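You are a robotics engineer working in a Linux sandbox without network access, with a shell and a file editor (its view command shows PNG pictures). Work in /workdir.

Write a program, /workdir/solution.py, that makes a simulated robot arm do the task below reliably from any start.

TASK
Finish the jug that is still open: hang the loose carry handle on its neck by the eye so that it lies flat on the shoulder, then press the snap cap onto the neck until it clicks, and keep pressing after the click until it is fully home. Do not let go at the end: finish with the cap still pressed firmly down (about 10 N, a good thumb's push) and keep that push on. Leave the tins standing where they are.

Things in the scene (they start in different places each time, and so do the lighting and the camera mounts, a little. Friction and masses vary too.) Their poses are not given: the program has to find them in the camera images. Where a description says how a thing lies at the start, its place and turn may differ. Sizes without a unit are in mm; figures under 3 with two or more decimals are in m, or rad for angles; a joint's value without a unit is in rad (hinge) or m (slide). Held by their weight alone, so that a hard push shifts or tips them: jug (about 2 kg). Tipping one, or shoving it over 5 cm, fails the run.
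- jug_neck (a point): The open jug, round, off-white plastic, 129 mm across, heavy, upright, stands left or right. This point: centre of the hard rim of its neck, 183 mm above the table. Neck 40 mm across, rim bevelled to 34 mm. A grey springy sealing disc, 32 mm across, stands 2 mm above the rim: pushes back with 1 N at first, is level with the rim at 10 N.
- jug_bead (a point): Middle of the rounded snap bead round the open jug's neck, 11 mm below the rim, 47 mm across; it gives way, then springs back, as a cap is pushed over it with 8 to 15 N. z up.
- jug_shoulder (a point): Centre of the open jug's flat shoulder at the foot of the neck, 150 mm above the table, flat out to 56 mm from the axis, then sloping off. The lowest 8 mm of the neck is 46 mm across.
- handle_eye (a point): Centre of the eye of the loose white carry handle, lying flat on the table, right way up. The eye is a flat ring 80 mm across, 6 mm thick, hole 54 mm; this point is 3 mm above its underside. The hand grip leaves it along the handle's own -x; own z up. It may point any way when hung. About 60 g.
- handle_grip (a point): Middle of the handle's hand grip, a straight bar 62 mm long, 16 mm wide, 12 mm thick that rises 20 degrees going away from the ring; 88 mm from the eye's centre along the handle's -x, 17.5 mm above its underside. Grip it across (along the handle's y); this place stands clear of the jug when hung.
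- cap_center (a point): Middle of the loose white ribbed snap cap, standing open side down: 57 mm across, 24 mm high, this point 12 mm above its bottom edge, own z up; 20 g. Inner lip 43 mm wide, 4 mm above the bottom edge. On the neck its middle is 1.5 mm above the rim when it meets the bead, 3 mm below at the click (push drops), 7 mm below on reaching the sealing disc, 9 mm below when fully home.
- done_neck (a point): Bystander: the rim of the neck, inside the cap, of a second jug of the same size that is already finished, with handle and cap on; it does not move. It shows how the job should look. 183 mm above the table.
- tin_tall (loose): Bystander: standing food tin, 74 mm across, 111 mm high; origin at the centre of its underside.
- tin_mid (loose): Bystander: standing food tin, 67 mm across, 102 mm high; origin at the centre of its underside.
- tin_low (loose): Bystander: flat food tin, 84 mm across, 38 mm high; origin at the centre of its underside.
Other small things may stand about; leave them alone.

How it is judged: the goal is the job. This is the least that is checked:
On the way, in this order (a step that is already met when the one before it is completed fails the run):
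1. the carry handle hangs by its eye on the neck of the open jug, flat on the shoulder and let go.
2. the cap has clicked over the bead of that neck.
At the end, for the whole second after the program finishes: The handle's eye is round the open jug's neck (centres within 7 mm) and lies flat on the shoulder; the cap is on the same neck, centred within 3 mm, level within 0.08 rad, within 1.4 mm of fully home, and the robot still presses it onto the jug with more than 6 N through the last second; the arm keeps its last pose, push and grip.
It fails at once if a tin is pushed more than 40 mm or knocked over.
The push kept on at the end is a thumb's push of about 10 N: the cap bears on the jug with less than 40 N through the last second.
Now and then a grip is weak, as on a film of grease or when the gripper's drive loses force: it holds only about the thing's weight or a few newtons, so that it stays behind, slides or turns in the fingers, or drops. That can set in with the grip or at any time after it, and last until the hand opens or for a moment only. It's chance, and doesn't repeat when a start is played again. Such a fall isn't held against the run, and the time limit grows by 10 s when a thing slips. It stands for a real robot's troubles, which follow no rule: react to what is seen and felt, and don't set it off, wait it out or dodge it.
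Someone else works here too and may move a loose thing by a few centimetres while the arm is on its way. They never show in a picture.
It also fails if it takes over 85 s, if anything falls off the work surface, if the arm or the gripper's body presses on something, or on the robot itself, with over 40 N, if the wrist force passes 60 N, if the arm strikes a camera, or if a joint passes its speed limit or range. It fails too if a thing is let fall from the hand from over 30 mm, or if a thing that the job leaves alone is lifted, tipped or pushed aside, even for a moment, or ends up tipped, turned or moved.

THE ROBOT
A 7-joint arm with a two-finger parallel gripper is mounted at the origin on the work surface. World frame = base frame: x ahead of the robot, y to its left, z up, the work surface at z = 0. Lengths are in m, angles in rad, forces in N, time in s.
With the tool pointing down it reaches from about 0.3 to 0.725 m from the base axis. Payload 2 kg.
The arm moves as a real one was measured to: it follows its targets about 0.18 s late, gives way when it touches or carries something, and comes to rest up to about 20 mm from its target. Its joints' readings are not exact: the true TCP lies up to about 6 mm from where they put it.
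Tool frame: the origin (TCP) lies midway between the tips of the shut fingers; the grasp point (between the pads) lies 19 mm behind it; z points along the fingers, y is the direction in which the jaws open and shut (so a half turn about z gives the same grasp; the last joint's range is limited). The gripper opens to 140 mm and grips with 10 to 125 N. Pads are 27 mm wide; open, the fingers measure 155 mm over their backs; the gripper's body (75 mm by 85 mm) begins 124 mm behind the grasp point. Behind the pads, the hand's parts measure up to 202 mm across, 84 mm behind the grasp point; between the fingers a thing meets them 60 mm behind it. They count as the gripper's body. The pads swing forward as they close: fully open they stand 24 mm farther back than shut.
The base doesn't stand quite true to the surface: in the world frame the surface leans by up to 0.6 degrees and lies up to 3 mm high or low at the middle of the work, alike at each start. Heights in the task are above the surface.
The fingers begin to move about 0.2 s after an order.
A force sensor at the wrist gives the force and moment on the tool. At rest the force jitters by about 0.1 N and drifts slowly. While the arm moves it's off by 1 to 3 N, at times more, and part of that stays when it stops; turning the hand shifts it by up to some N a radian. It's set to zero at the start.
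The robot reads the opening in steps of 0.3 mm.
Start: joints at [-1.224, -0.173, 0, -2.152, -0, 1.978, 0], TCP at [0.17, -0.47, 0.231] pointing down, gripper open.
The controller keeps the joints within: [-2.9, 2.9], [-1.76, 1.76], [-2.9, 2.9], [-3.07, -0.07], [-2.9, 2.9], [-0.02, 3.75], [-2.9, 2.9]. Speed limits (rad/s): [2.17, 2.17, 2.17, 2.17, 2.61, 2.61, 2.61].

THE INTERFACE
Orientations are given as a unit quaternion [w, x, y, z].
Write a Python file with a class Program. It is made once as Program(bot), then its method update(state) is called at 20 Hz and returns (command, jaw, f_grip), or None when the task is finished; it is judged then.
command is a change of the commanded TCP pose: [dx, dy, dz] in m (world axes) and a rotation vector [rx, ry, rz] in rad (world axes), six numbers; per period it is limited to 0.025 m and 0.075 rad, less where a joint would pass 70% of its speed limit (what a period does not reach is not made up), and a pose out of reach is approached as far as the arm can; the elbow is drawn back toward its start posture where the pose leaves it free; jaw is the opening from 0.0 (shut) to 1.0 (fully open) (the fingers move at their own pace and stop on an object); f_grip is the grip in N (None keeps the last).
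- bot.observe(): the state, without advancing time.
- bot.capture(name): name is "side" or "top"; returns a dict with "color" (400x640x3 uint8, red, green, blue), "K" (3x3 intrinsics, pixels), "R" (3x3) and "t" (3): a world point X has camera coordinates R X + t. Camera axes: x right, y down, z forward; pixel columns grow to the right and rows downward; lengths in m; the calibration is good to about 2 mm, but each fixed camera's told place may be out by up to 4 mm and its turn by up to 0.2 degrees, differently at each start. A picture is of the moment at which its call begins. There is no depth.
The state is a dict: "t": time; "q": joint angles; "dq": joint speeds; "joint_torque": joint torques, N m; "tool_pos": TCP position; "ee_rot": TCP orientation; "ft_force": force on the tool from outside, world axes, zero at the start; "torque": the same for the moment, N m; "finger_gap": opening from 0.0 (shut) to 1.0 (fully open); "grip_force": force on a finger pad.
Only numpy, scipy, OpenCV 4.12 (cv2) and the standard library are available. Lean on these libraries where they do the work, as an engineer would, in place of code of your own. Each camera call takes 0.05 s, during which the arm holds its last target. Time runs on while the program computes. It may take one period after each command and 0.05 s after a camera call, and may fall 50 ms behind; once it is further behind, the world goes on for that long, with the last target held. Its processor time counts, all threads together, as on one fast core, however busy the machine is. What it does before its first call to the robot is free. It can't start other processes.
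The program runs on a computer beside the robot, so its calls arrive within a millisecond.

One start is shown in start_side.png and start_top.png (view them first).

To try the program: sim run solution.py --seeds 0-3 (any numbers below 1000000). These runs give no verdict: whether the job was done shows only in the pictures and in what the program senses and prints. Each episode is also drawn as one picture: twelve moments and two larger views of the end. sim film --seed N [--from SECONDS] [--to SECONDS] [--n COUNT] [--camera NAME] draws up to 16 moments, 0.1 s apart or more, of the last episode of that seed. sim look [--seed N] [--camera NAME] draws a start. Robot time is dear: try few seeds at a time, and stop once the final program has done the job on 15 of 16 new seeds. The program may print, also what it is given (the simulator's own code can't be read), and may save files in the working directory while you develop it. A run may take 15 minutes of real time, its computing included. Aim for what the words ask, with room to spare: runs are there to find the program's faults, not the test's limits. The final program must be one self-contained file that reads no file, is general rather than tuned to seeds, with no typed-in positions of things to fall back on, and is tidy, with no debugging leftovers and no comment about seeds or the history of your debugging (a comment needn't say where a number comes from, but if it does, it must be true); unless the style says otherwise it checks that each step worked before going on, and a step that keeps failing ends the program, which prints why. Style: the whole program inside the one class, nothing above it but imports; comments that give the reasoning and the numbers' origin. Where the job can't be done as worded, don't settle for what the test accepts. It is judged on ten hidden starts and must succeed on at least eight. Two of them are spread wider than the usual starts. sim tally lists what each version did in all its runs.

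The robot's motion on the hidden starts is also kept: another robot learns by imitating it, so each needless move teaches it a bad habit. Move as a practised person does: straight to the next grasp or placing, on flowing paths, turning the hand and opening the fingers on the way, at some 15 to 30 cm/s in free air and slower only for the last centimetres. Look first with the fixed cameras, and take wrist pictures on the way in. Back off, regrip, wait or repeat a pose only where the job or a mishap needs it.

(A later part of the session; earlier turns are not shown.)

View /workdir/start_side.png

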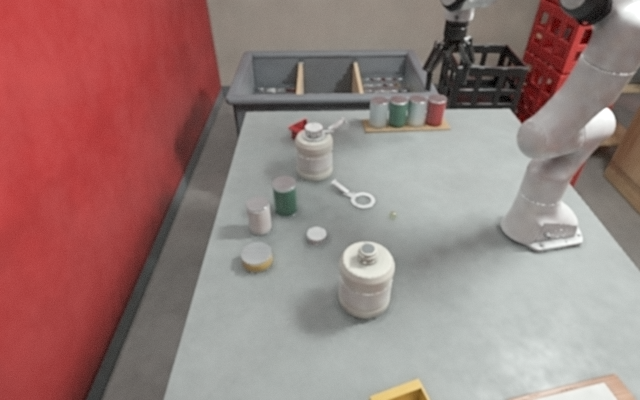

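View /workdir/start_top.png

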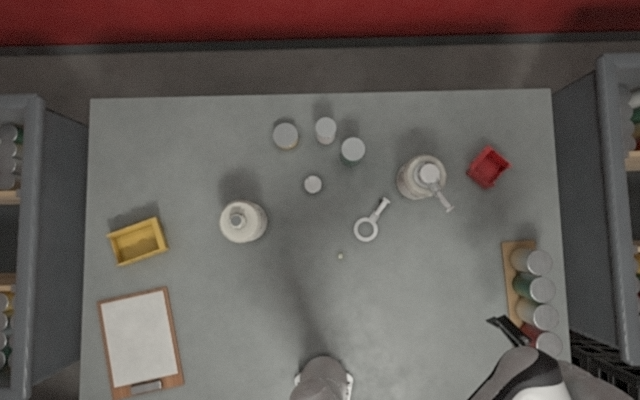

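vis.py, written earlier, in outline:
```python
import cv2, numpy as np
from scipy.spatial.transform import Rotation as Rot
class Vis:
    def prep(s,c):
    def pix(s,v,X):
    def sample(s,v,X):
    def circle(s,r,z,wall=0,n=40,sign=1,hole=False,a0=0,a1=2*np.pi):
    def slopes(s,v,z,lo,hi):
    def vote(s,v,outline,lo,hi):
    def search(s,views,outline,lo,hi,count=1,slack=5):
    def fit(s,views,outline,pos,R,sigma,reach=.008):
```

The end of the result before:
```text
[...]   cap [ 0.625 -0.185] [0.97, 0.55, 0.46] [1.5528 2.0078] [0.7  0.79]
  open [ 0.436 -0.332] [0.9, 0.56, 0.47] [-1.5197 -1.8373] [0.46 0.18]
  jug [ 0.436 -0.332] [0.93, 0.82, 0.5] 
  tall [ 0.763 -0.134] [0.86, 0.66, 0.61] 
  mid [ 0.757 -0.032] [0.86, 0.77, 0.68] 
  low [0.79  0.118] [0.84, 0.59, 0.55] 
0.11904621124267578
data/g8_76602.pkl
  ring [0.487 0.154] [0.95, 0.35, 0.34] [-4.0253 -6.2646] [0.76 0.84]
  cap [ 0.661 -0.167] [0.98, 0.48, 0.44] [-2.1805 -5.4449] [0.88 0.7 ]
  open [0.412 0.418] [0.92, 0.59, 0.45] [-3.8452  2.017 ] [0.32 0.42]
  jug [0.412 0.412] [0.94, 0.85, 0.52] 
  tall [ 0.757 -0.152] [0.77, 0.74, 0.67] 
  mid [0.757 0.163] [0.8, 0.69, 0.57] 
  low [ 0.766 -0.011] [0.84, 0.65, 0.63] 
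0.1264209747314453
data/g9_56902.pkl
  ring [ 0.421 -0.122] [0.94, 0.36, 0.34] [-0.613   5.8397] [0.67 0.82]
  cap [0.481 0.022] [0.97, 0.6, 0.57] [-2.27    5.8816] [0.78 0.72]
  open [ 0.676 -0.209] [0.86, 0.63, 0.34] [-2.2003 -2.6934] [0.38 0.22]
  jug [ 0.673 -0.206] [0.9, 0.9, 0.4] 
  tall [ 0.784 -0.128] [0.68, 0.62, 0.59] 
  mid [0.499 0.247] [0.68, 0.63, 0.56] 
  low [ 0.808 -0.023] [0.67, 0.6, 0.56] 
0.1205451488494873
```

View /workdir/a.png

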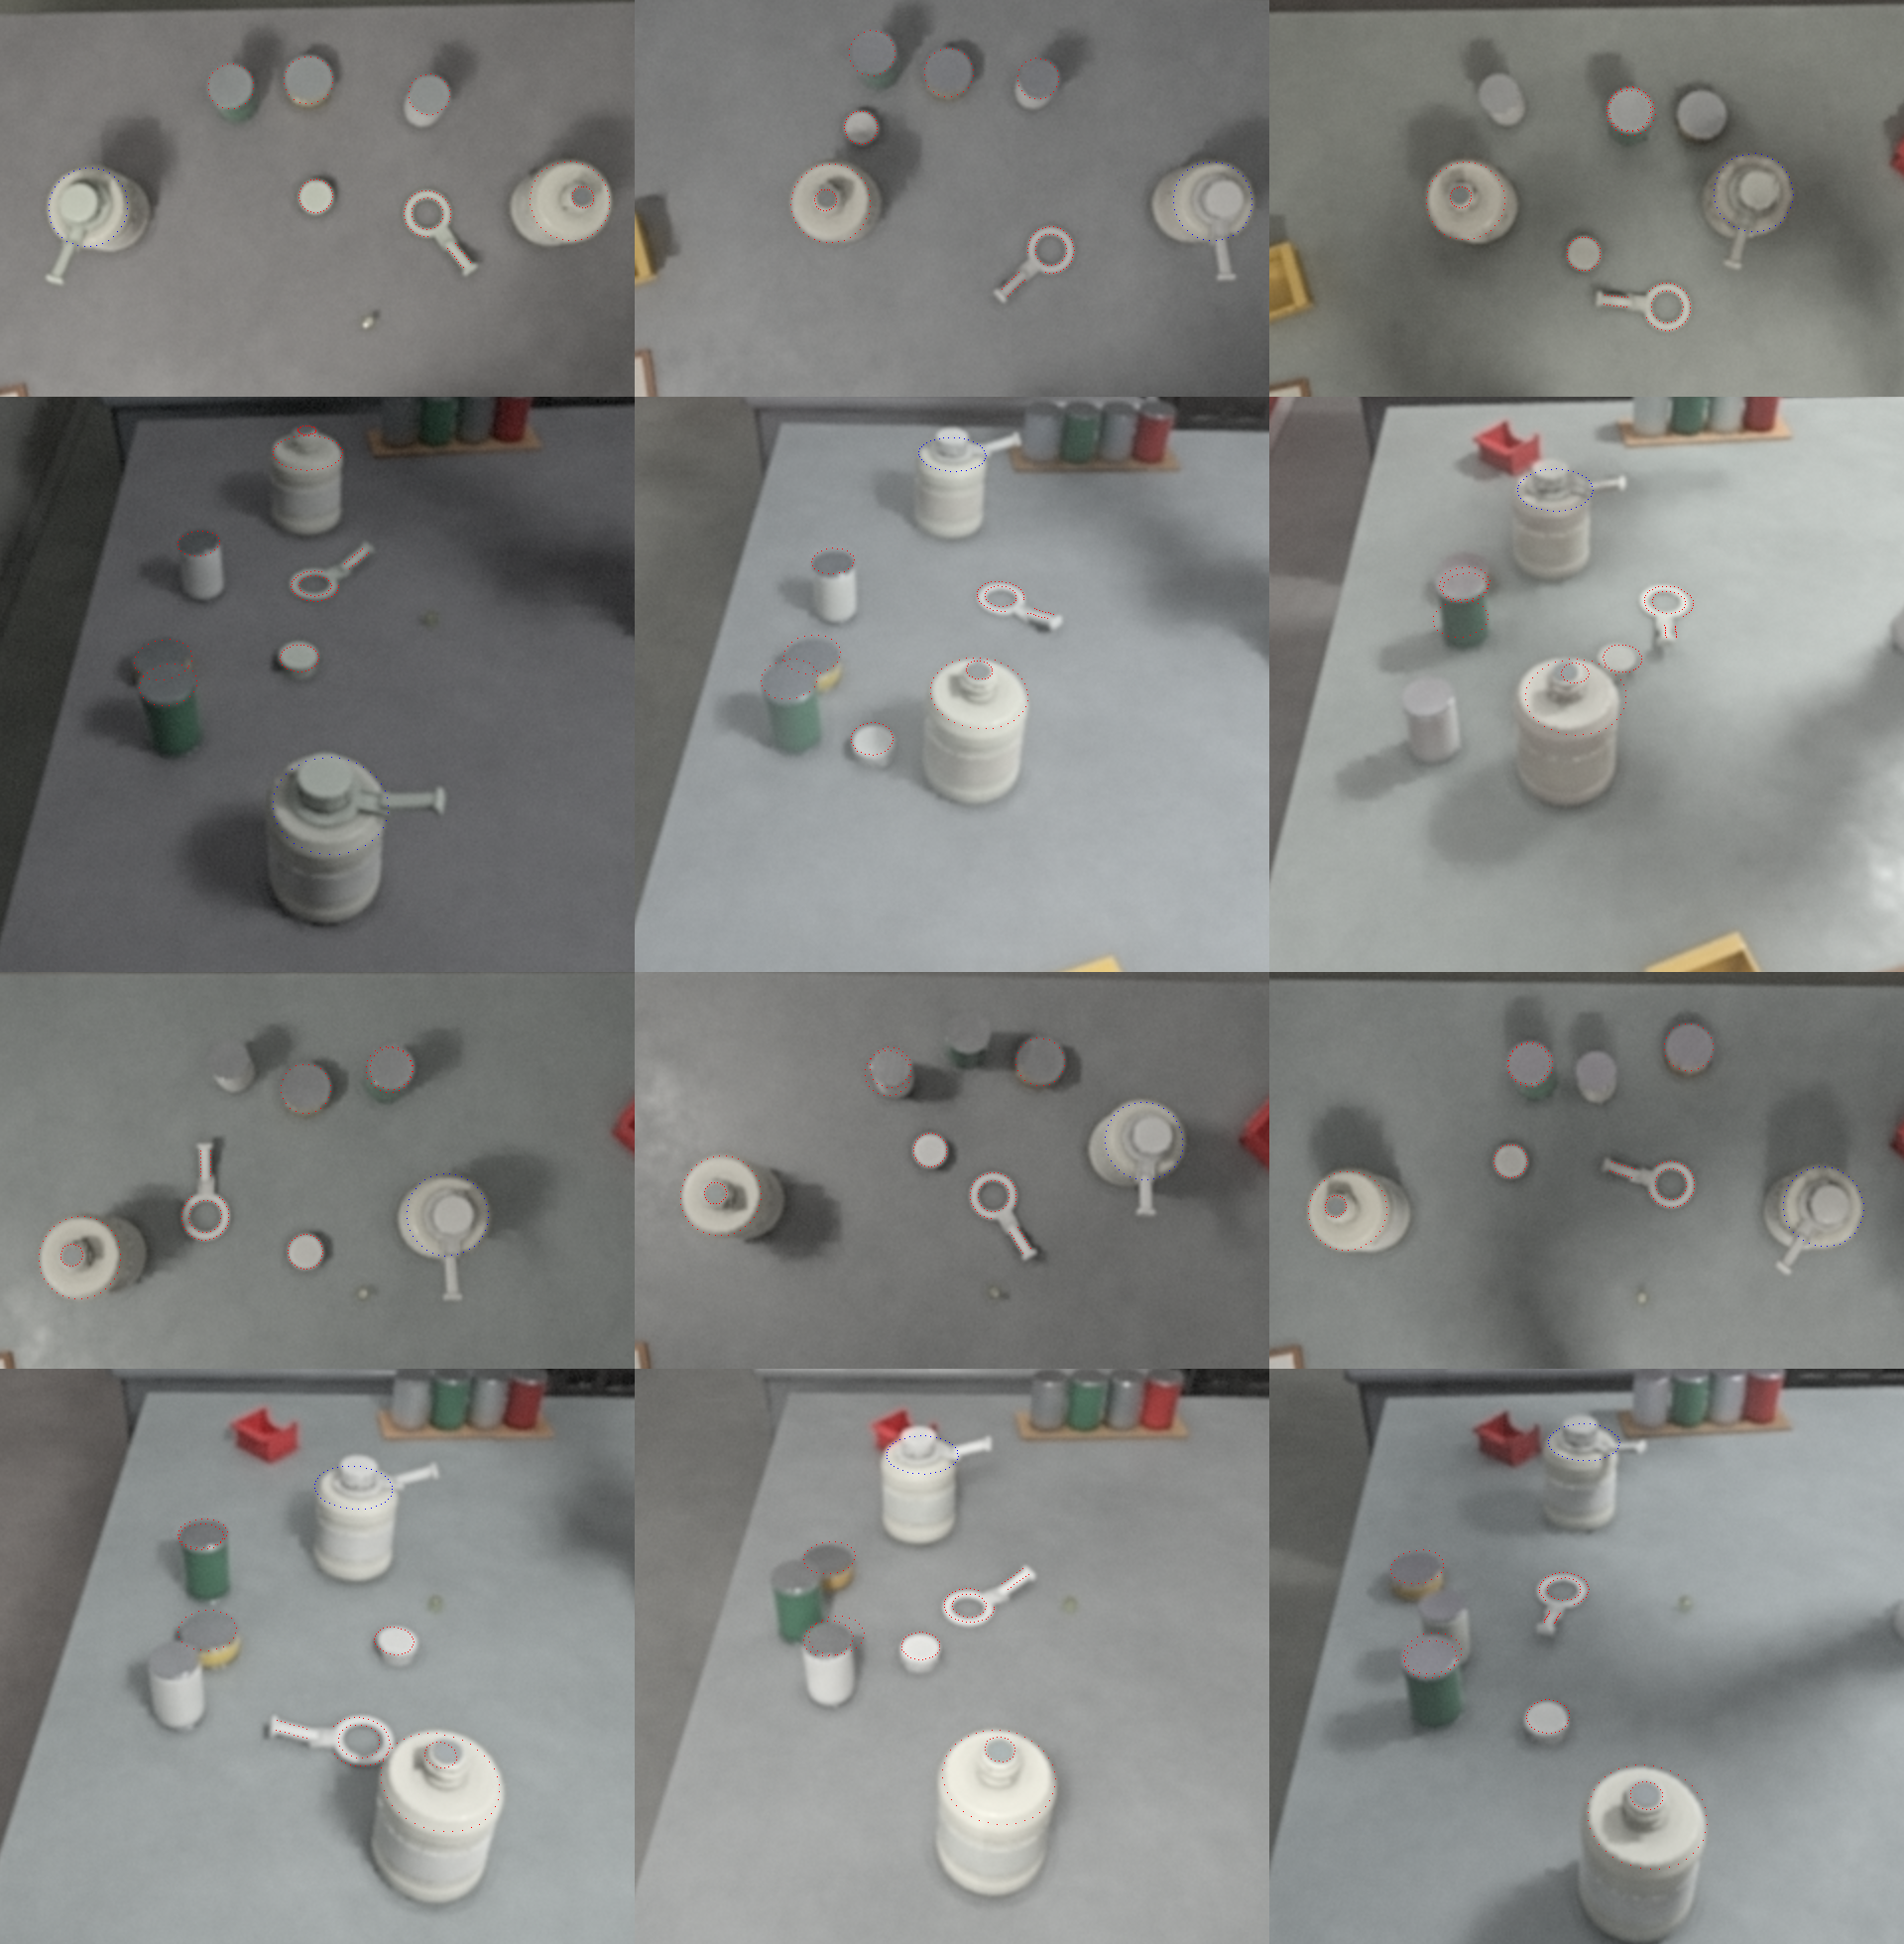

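```bash
cd /workdir; cat > exp1.py <<'E'
import sys; sys.path.insert(0,'/workdir')
from vis import *
import pickle
class Program:
    def __init__(s,bot):
        s.bot=bot; s.V=Vis(); s.st=bot.observe(); s.log=[]; s.pics=[]
        s.cmd=s.st['tool_pos'].copy(); s.Rc=s.rot(s.st); s.jaw=1; s.f=40
        s.yaw=np.arctan2(*s.Rc.as_matrix()[[1,0],0]); s.g=s.run()
    def rot(s,st): return Rot.from_quat(st['ee_rot'],scalar_first=True)
    def update(s,st):
        s.st=st
        try: p,yaw=next(s.g)
        except StopIteration:
            pickle.dump((s.log,s.pics,s.info),open('/workdir/data/e1_%d.pkl'%(s.info['neck'][1]>0),'wb')); return None
        R=Rot.from_euler('z',yaw)*Rot.from_euler('x',np.pi)
        c=np.r_[p-s.cmd,(R*s.Rc.inv()).as_rotvec()]; s.cmd=np.array(p); s.Rc=R; s.yaw=yaw
        s.log.append((st,s.cmd.copy(),yaw,s.jaw)); return c,s.jaw,s.f
    def mv(s,p,yaw,T,hold=0):
        p0,y0=s.cmd.copy(),s.yaw;n=int(T*20)
        for i in range(1,n+1+int(hold*20)):
            u=min(i/n,1);u=u**3*(10-15*u+6*u*u); yield p0+(p-p0)*u,y0+(yaw-y0)*u
    def go(s,p,yaw,T):
        p=np.array(p);yield from s.mv(p,yaw,T,.8)
        for k in range(2):
            e=p-s.st['tool_pos'];print('err',np.round(e*1000,1),np.round((s.rot(s.st)*s.Rc.inv()).as_rotvec(),3),s.st['ft_force'].round(1)); yield from s.mv(s.cmd+e,yaw,.3,.5)
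    def pic(s):
        s.pics.append((s.bot.observe(),s.bot.capture('top'),s.bot.capture('side')))
    def run(s):
        V=s.V;s.pic();vs=[V.prep(c) for c in s.pics[0][1:]];lo,hi=np.array([.25,-.5]),np.array([.85,.5])
        p=np.r_[V.search(vs,V.ring,lo,hi)[0][0],0]
        a=np.arange(0,6.28,.05);Rs=Rot.from_euler('z',a).as_matrix()
        X=V.bar[:,:3]@Rs.transpose(0,2,1)+p;n=V.bar[:,3:6]@Rs.transpose(0,2,1)
        e=np.tanh((V.sample(vs[0],X-.005*n)-V.sample(vs[0],X+.005*n))/.1).mean(1)
        p,R,_,_=V.fit(vs[:1],V.handle,p,Rs[e.argmax()],np.array([.02,.02,0,0,0,.2]))
        cap=np.r_[V.search(vs,V.cap,lo,hi)[0][0],0];neck=np.r_[V.search(vs[:1],np.r_[V.disc,V.shoulder],lo,hi)[0][0],0]
        s.info=dict(p=p,R=R,cap=cap,neck=neck);g=p-.088*R[:,0];yaw=np.arctan2(R[1,0],R[0,0]);print(s.info,yaw)
        s.jaw=.35
        yield from s.go(g+[0,0,.23],yaw,2.5); s.pic()
        yield from s.go(g+[0,0,.1],yaw,1); s.pic()
        yield from s.go(g+[0,0,.02],yaw,1); s.pic()
        f0=s.st['ft_force'].copy()
        for i in range(100):
            yield s.cmd-[0,0,.0005],yaw
            if s.st['ft_force'][2]-f0[2]>10: break
        print('table',s.st['tool_pos'],s.cmd);z=s.st['tool_pos'][2]
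        yield from s.mv(s.cmd,yaw,.5)
        yield from s.go(g+[0,0,z+.006],yaw,.6); s.jaw=0
        yield from s.mv(s.cmd,yaw,1.2); s.pic()
        yield from s.go(g+[0,0,.22],yaw,1.5); s.pic()
        yield from s.go(neck+[-.088,-.1*np.sign(neck[1]),.22],0,2); s.pic()
        yield from s.go(neck+[-.088,0,.21],0,1); s.pic()
        for ax in range(3):
            for d in(1,-1):
                for i in range(20): yield s.cmd+np.eye(3)[ax]*d*.0004,0
                yield from s.mv(s.cmd,0,.5)
        f0=s.st['ft_force'].copy()
        for i in range(150):
            yield s.cmd-[0,0,.001],0
            if s.st['ft_force'][2]-f0[2]>4: break
        print('shoulder',s.st['tool_pos'],s.st['ft_force']-f0);s.pic();s.jaw=.35
        yield from s.mv(s.cmd,0,1)
        yield from s.go(s.cmd+[0,0,.08],0,1); s.pic();s.jaw=.65
        yield from s.go(cap+[0,0,.22],0,1.5); s.pic()
        yield from s.go(cap+[0,0,z+.006],0,1.5); s.pic();s.jaw=0
        yield from s.mv(s.cmd,0,1.2)
        yield from s.go(cap+[0,0,.22],0,1.5); s.pic()
        yield from s.go(neck+[0,0,.205],0,1.5); s.pic()
        f0=s.st['ft_force'].copy()
        for i in range(150):
            yield s.cmd-[0,0,.0006],0
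            if s.st['ft_force'][2]-f0[2]>22: break
        yield from s.mv(s.cmd,0,1);s.pic()
E
sim run exp1.py --seeds 1-2
```

```text
seed 1: ran (73.5 s)
  peaks (forces smoothed over 0.04 s; joint_speed as a share of its limit): {'wrist_N': 22.31, 'joint_speed': 0.36}
  printed:
    {'p': array([ 5.70348805e-01, -1.62827608e-01,  3.94811106e-12]), 'R': array([[ 8.28919451e-01, -5.59367987e-01,  1.61331223e-12],
           [ 5.59367987e-01,  8.28919451e-01,  1.17742214e-13],
           [-1.40316712e-12,  8.04836405e-13,  1.00000000e+00]]), 'cap': array([0.601, 0.028, 0.   ]), 'neck': array([ 0.574, -0.368,  0.   ])} 0.5936231491396111
    err [ 1.1 -4.5  2.7] [ 0.013 -0.008 -0.017] [0.1 6.  0.3]
    err [-1.5  0.7  0.4] [ 0.011 -0.014 -0.017] [0.1 6.  0.1]
    err [ 1.2 -3.9  3.7] [ 0.024  0.015 -0.006] [0.1 6.  0.1]
    err [ 1.5 -0.6  3. ] [ 0.022  0.014 -0.011] [0.2 5.8 0.1]
    err [ 1.9 -3.8  2.4] [ 0.022  0.013 -0.008] [0.2 6.1 0.2]
    err [ 2.6 -1.1  2.2] [ 0.02   0.013 -0.012] [0.4 6.  0.1]
    table [ 0.49814826 -0.21266782  0.00091981] [ 0.50185774 -0.21693179 -0.01592035]
    err [-1.5 -0.9  5.8] [ 0.018  0.012 -0.009] [0.1 5.6 0.6]
    err [-4.3  0.7  0.4] [ 0.014  0.003 -0.009] [0.4 6.  0.1]
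    err [-3.9  0.   6. ] [ 0.006 -0.013 -0.003] [ 0.1  6.  -0.3]
    err [-1.9  0.1  2.8] [ 0.007 -0.01  -0.005] [ 0.2  5.9 -0.5]
    err [ 1.1 -4.   3.8] [ 0.008 -0.009  0.019] [ 1.3  4.3 -0.5]
    err [-2.   1.5  0.4] [ 0.004 -0.016  0.013] [ 1.3  4.  -0.5]
    err [-1.5  0.8  5.2] [-0.008 -0.011 -0.014] [ 1.4  4.3 -0.4]
    err [-2.   0.6  1.6] [-0.006 -0.011 -0.013] [ 1.2  4.1 -0.5]
    shoulder [ 0.48441604 -0.36514599  0.18973792] [-0.01946427  0.19023616  4.0558499 ]
    err [-6.1  1.1  4.1] [-0.001 -0.017 -0.012] [1.2 3.9 0.3]
    err [-2.8  2.1  2.3] [ 0.    -0.015 -0.016] [1.3 3.9 0.3]
    err [7.6 1.5 1.5] [0.007 0.01  0.012] [1.3 4.  0.4]
    err [-2.1  1.   0.4] [0.004 0.002 0.013] [1.4 4.  0.2]
    err [2.4 1.6 2.4] [0.005 0.016 0.009] [1.3 4.1 0.2]
    err [2.5 1.1 2.5] [0.002 0.016 0.012] [1.5 4.3 0.3]
    err [-4.8  5.2  4.4] [-0.011 -0.017  0.004] [1.5 4.1 0.1]
    err [-2.8 -0.3  2.7] [-0.01  -0.015  0.012] [ 1.2  4.2 -0. ]
    err [-1.9  2.3  4. ] [-0.005 -0.015 -0.007] [1.3 4.1 0.2]
    err [-3.5  0.4  2.7] [ 0.001 -0.018  0.001] [1.4 3.9 0.4]
seed 2: ran (77.4 s)
  peaks (forces smoothed over 0.04 s; joint_speed as a share of its limit): {'wrist_N': 23.07, 'joint_speed': 0.45}; upsets: ['handle was moved 19 mm at 5.8 s']
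  printed:
    {'p': array([ 5.60057779e-01, -6.03603202e-02, -1.29981278e-11]), 'R': array([[ 8.56180746e-01, -5.16676427e-01,  8.95898869e-13],
           [ 5.16676427e-01,  8.56180746e-01, -4.23926687e-13],
           [-5.48018436e-13,  8.25847694e-13,  1.00000000e+00]]), 'cap': array([0.634, 0.052, 0.   ]), 'neck': array([0.544, 0.364, 0.   ])} 0.5429645245782628
    err [ 5.1 -4.6  1.7] [ 0.014  0.003 -0.014] [-0.8  1.7  0. ]
    err [-0.7  0.2  0.8] [ 0.015  0.    -0.01 ] [-0.9  1.8  0.2]
    err [ 2.1 -3.6  2.6] [0.023 0.017 0.008] [-0.8  1.8  0. ]
    err [ 2.8 -0.6  2.6] [0.022 0.018 0.004] [-0.8  2.1  0. ]
    err [ 2.9 -2.5  1.2] [0.02  0.016 0.01 ] [-1.1  1.8  0.4]
    err [ 2.3 -1.2  1. ] [0.019 0.014 0.008] [-0.7  2.   0.5]
    table [ 0.48832548 -0.10792499  0.01488252] [ 0.48991803 -0.10947906 -0.0037438 ]
    err [-5.  -0.1  5.3] [ 0.014 -0.002  0.01 ] [-1.1  1.7  1. ]
    err [-4.9  0.   0.3] [ 0.012 -0.009  0.01 ] [-0.8  2.1  0.1]
    err [-4.7 -1.2  4.8] [ 0.012 -0.016  0.016] [-0.9  1.9  0. ]
    err [-1.7 -0.1  2.2] [ 0.013 -0.013  0.012] [-0.9  1.7  0. ]
    err [ 3.9 -0.3  1.4] [0.01  0.    0.017] [-0.3  1.4  0.2]
    err [-0.7 -0.4  0.6] [ 0.012 -0.002  0.017] [-0.3  1.5  0. ]
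    err [ 1.4 -1.7  3. ] [ 0.014 -0.003  0.016] [-0.5  1.5  0.1]
    err [-2.1 -1.   0.7] [ 0.014 -0.008  0.011] [-0.3  1.6 -0. ]
    shoulder [0.45380123 0.36065905 0.06934698] [ 0.03378568 -0.21129504 -0.19856283]
    err [-4.5 -3.7  4. ] [ 0.01  -0.014  0.01 ] [-0.   1.9  0.1]
    err [-3.3 -2.7  2.4] [ 0.008 -0.011  0.01 ] [-0.1  1.6  0.1]
    err [-2.5  0.2  3.3] [-0.005 -0.019 -0.008] [-0.4  1.5  0.1]
    err [-2.3 -2.7  2.2] [ 0.005 -0.017 -0.005] [-0.4  1.7  0. ]
    err [ 1.8 -1.4  2.7] [ 0.001  0.015 -0.004] [-0.4  1.6  0.1]
    err [ 1.7 -0.2  2.8] [ 0.003  0.015 -0.004] [-0.1  1.7 -0.1]
    err [-5.3 -3.6  4.9] [ 0.012 -0.016  0.008] [-0.3  1.4 -0.2]
    err [-3.6 -0.1  2. ] [ 0.011 -0.014  0.003] [-0.2  1.7 -0.2]
    err [2.8 2.2 2.1] [0.    0.    0.015] [-0.2  1.8 -0. ]
    err [-2.6  0.7  0.7] [-0.004 -0.01   0.014] [-0.4  1.8 -0.3]
seed 1 drawn, picture: /workdir/pics/film_14_1.png
seed 2 drawn, picture: /workdir/pics/film_14_2.png
2 run
```

View /workdir/pics/film_14_1.png

```bash
cd /workdir; python3 -c "import matplotlib; print(matplotlib.__version__)"; cat > v2.py <<'E'
from vis import *
import pickle
V=Vis()
for k in(0,1):
    log,pics,info=pickle.load(open('data/e1_%d.pkl'%k,'rb'))
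    T=[];S=[]
    for st,a,b in pics[1:]:
        for c,L in((a,T),(b,S)):
            v=V.prep(c);u=V.pix(v,st['tool_pos']+[.03,0,0])
            L.append(cv2.resize(cv2.getRectSubPix(np.ascontiguousarray(c['color'][:,:,::-1]),(92,110),tuple(u)),None,fx=3,fy=3,interpolation=cv2.INTER_CUBIC))
    cv2.imwrite('ab'[k]+'.png',np.vstack([np.hstack(T[:7]),np.hstack(S[:7]),np.hstack(T[7:14]),np.hstack(S[7:14])]))
E
python3 v2.py
```

View /workdir/a.png

View /workdir/b.png

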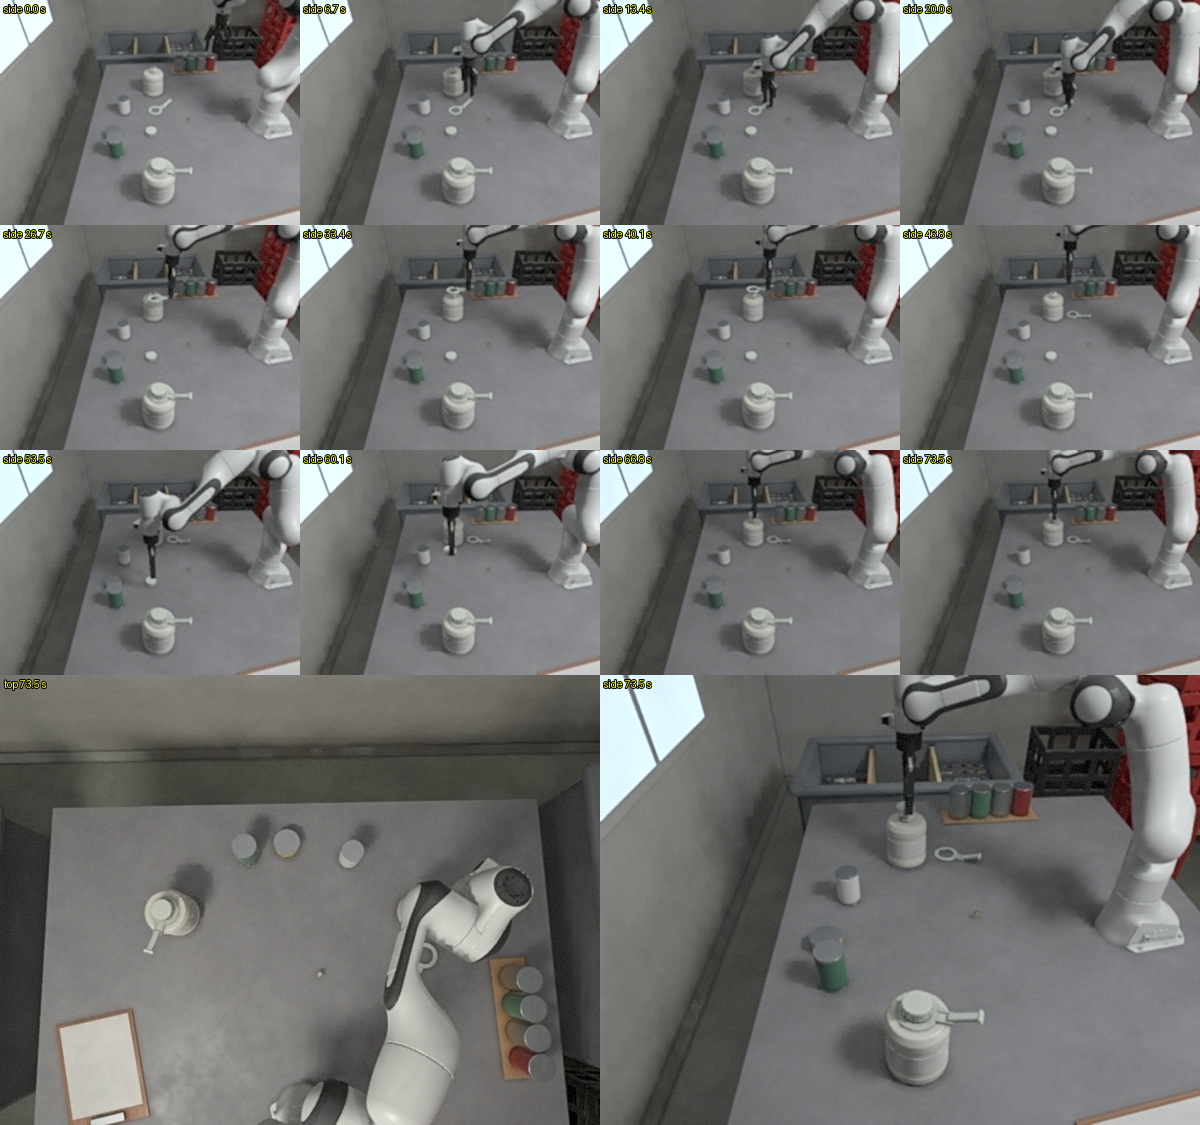

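```text
Traceback (most recent call last):
  File "<string>", line 1, in <module>
    import matplotlib; print(matplotlib.__version__)
    ^^^^^^^^^^^^^^^^^
ModuleNotFoundError: No module named 'matplotlib'
```

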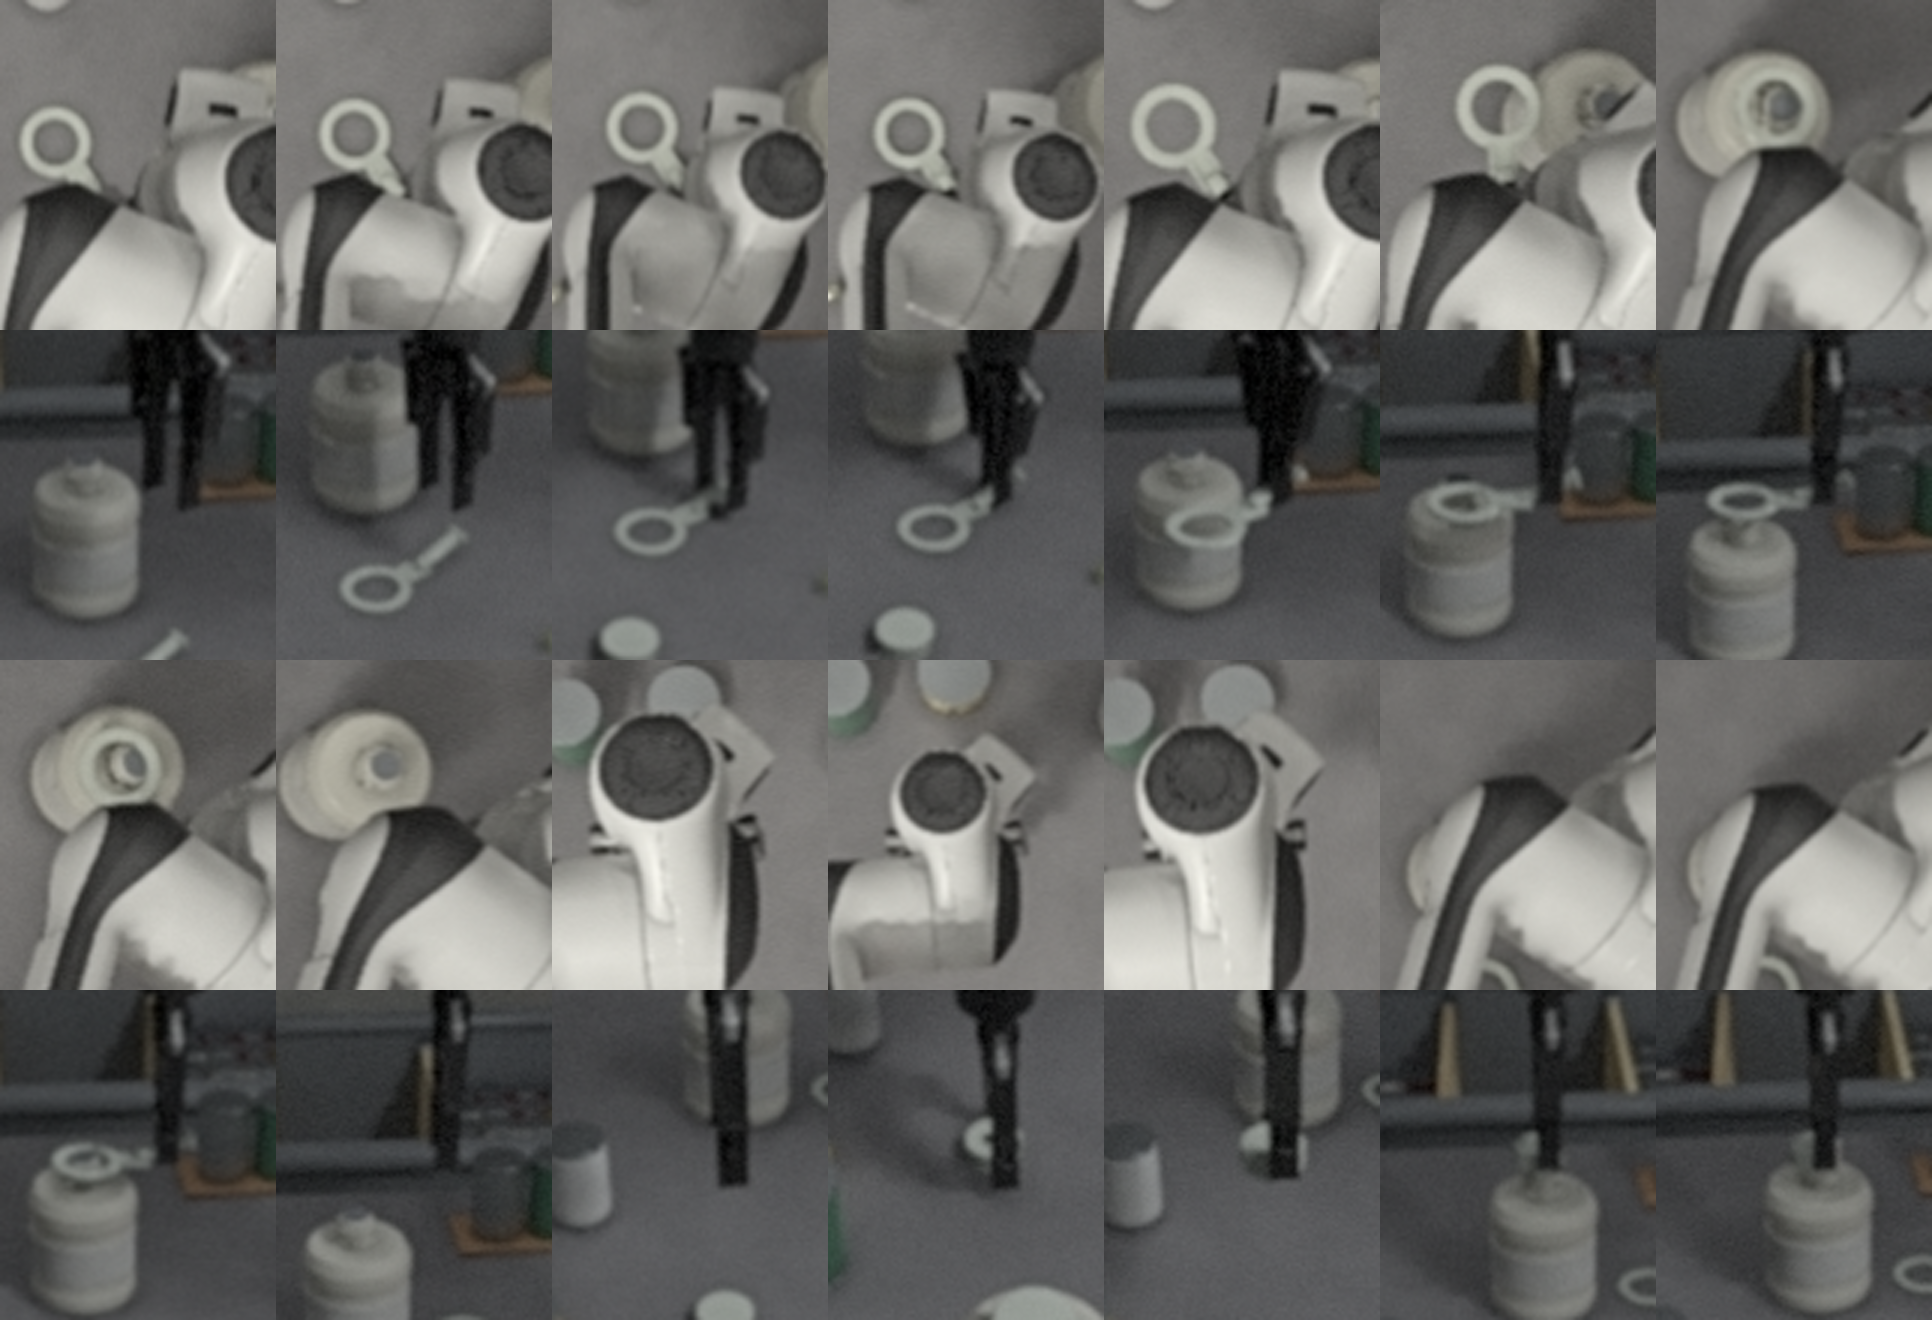

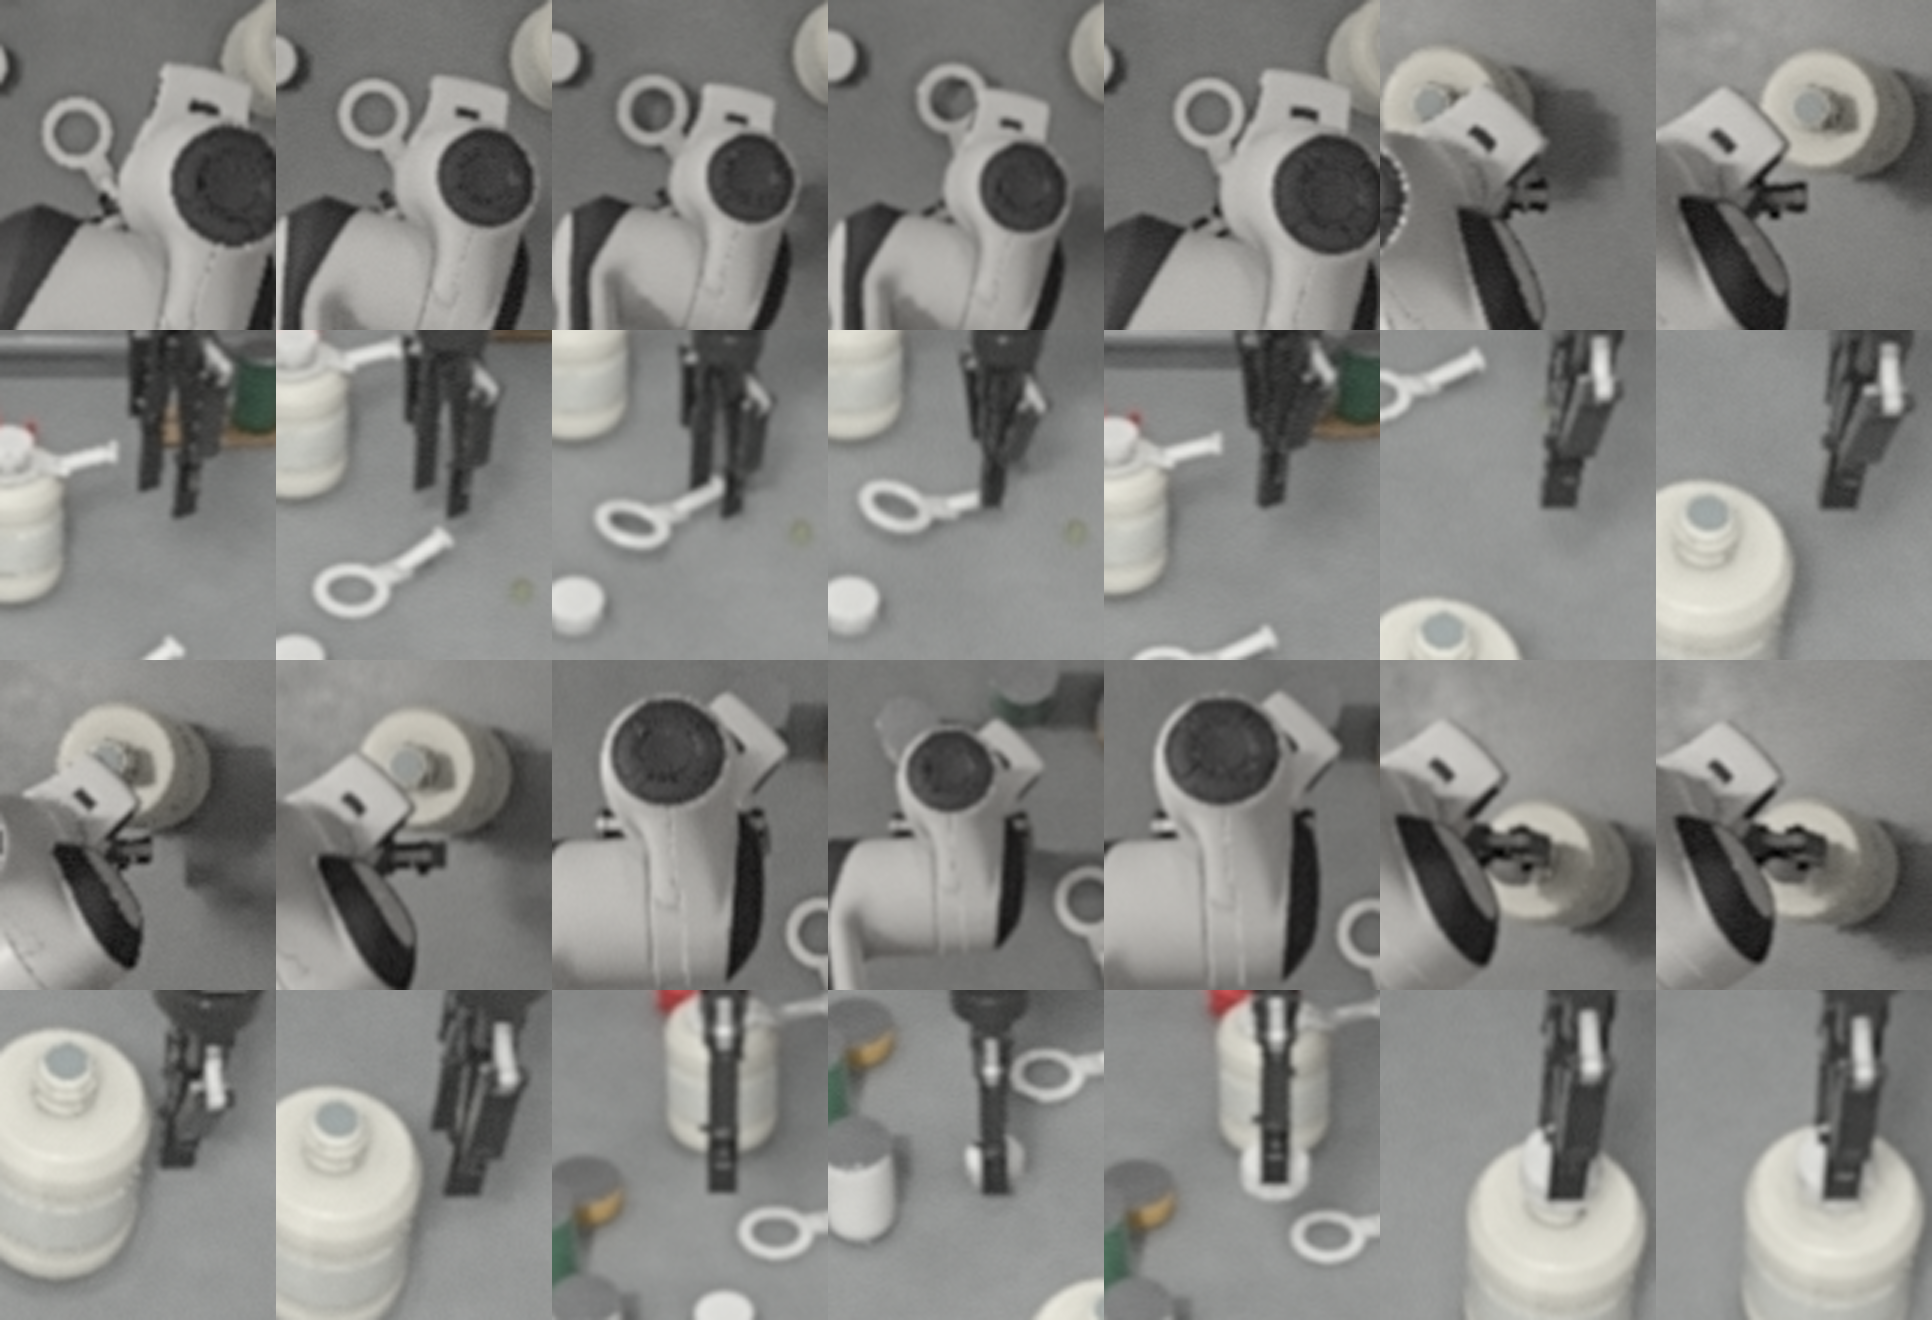

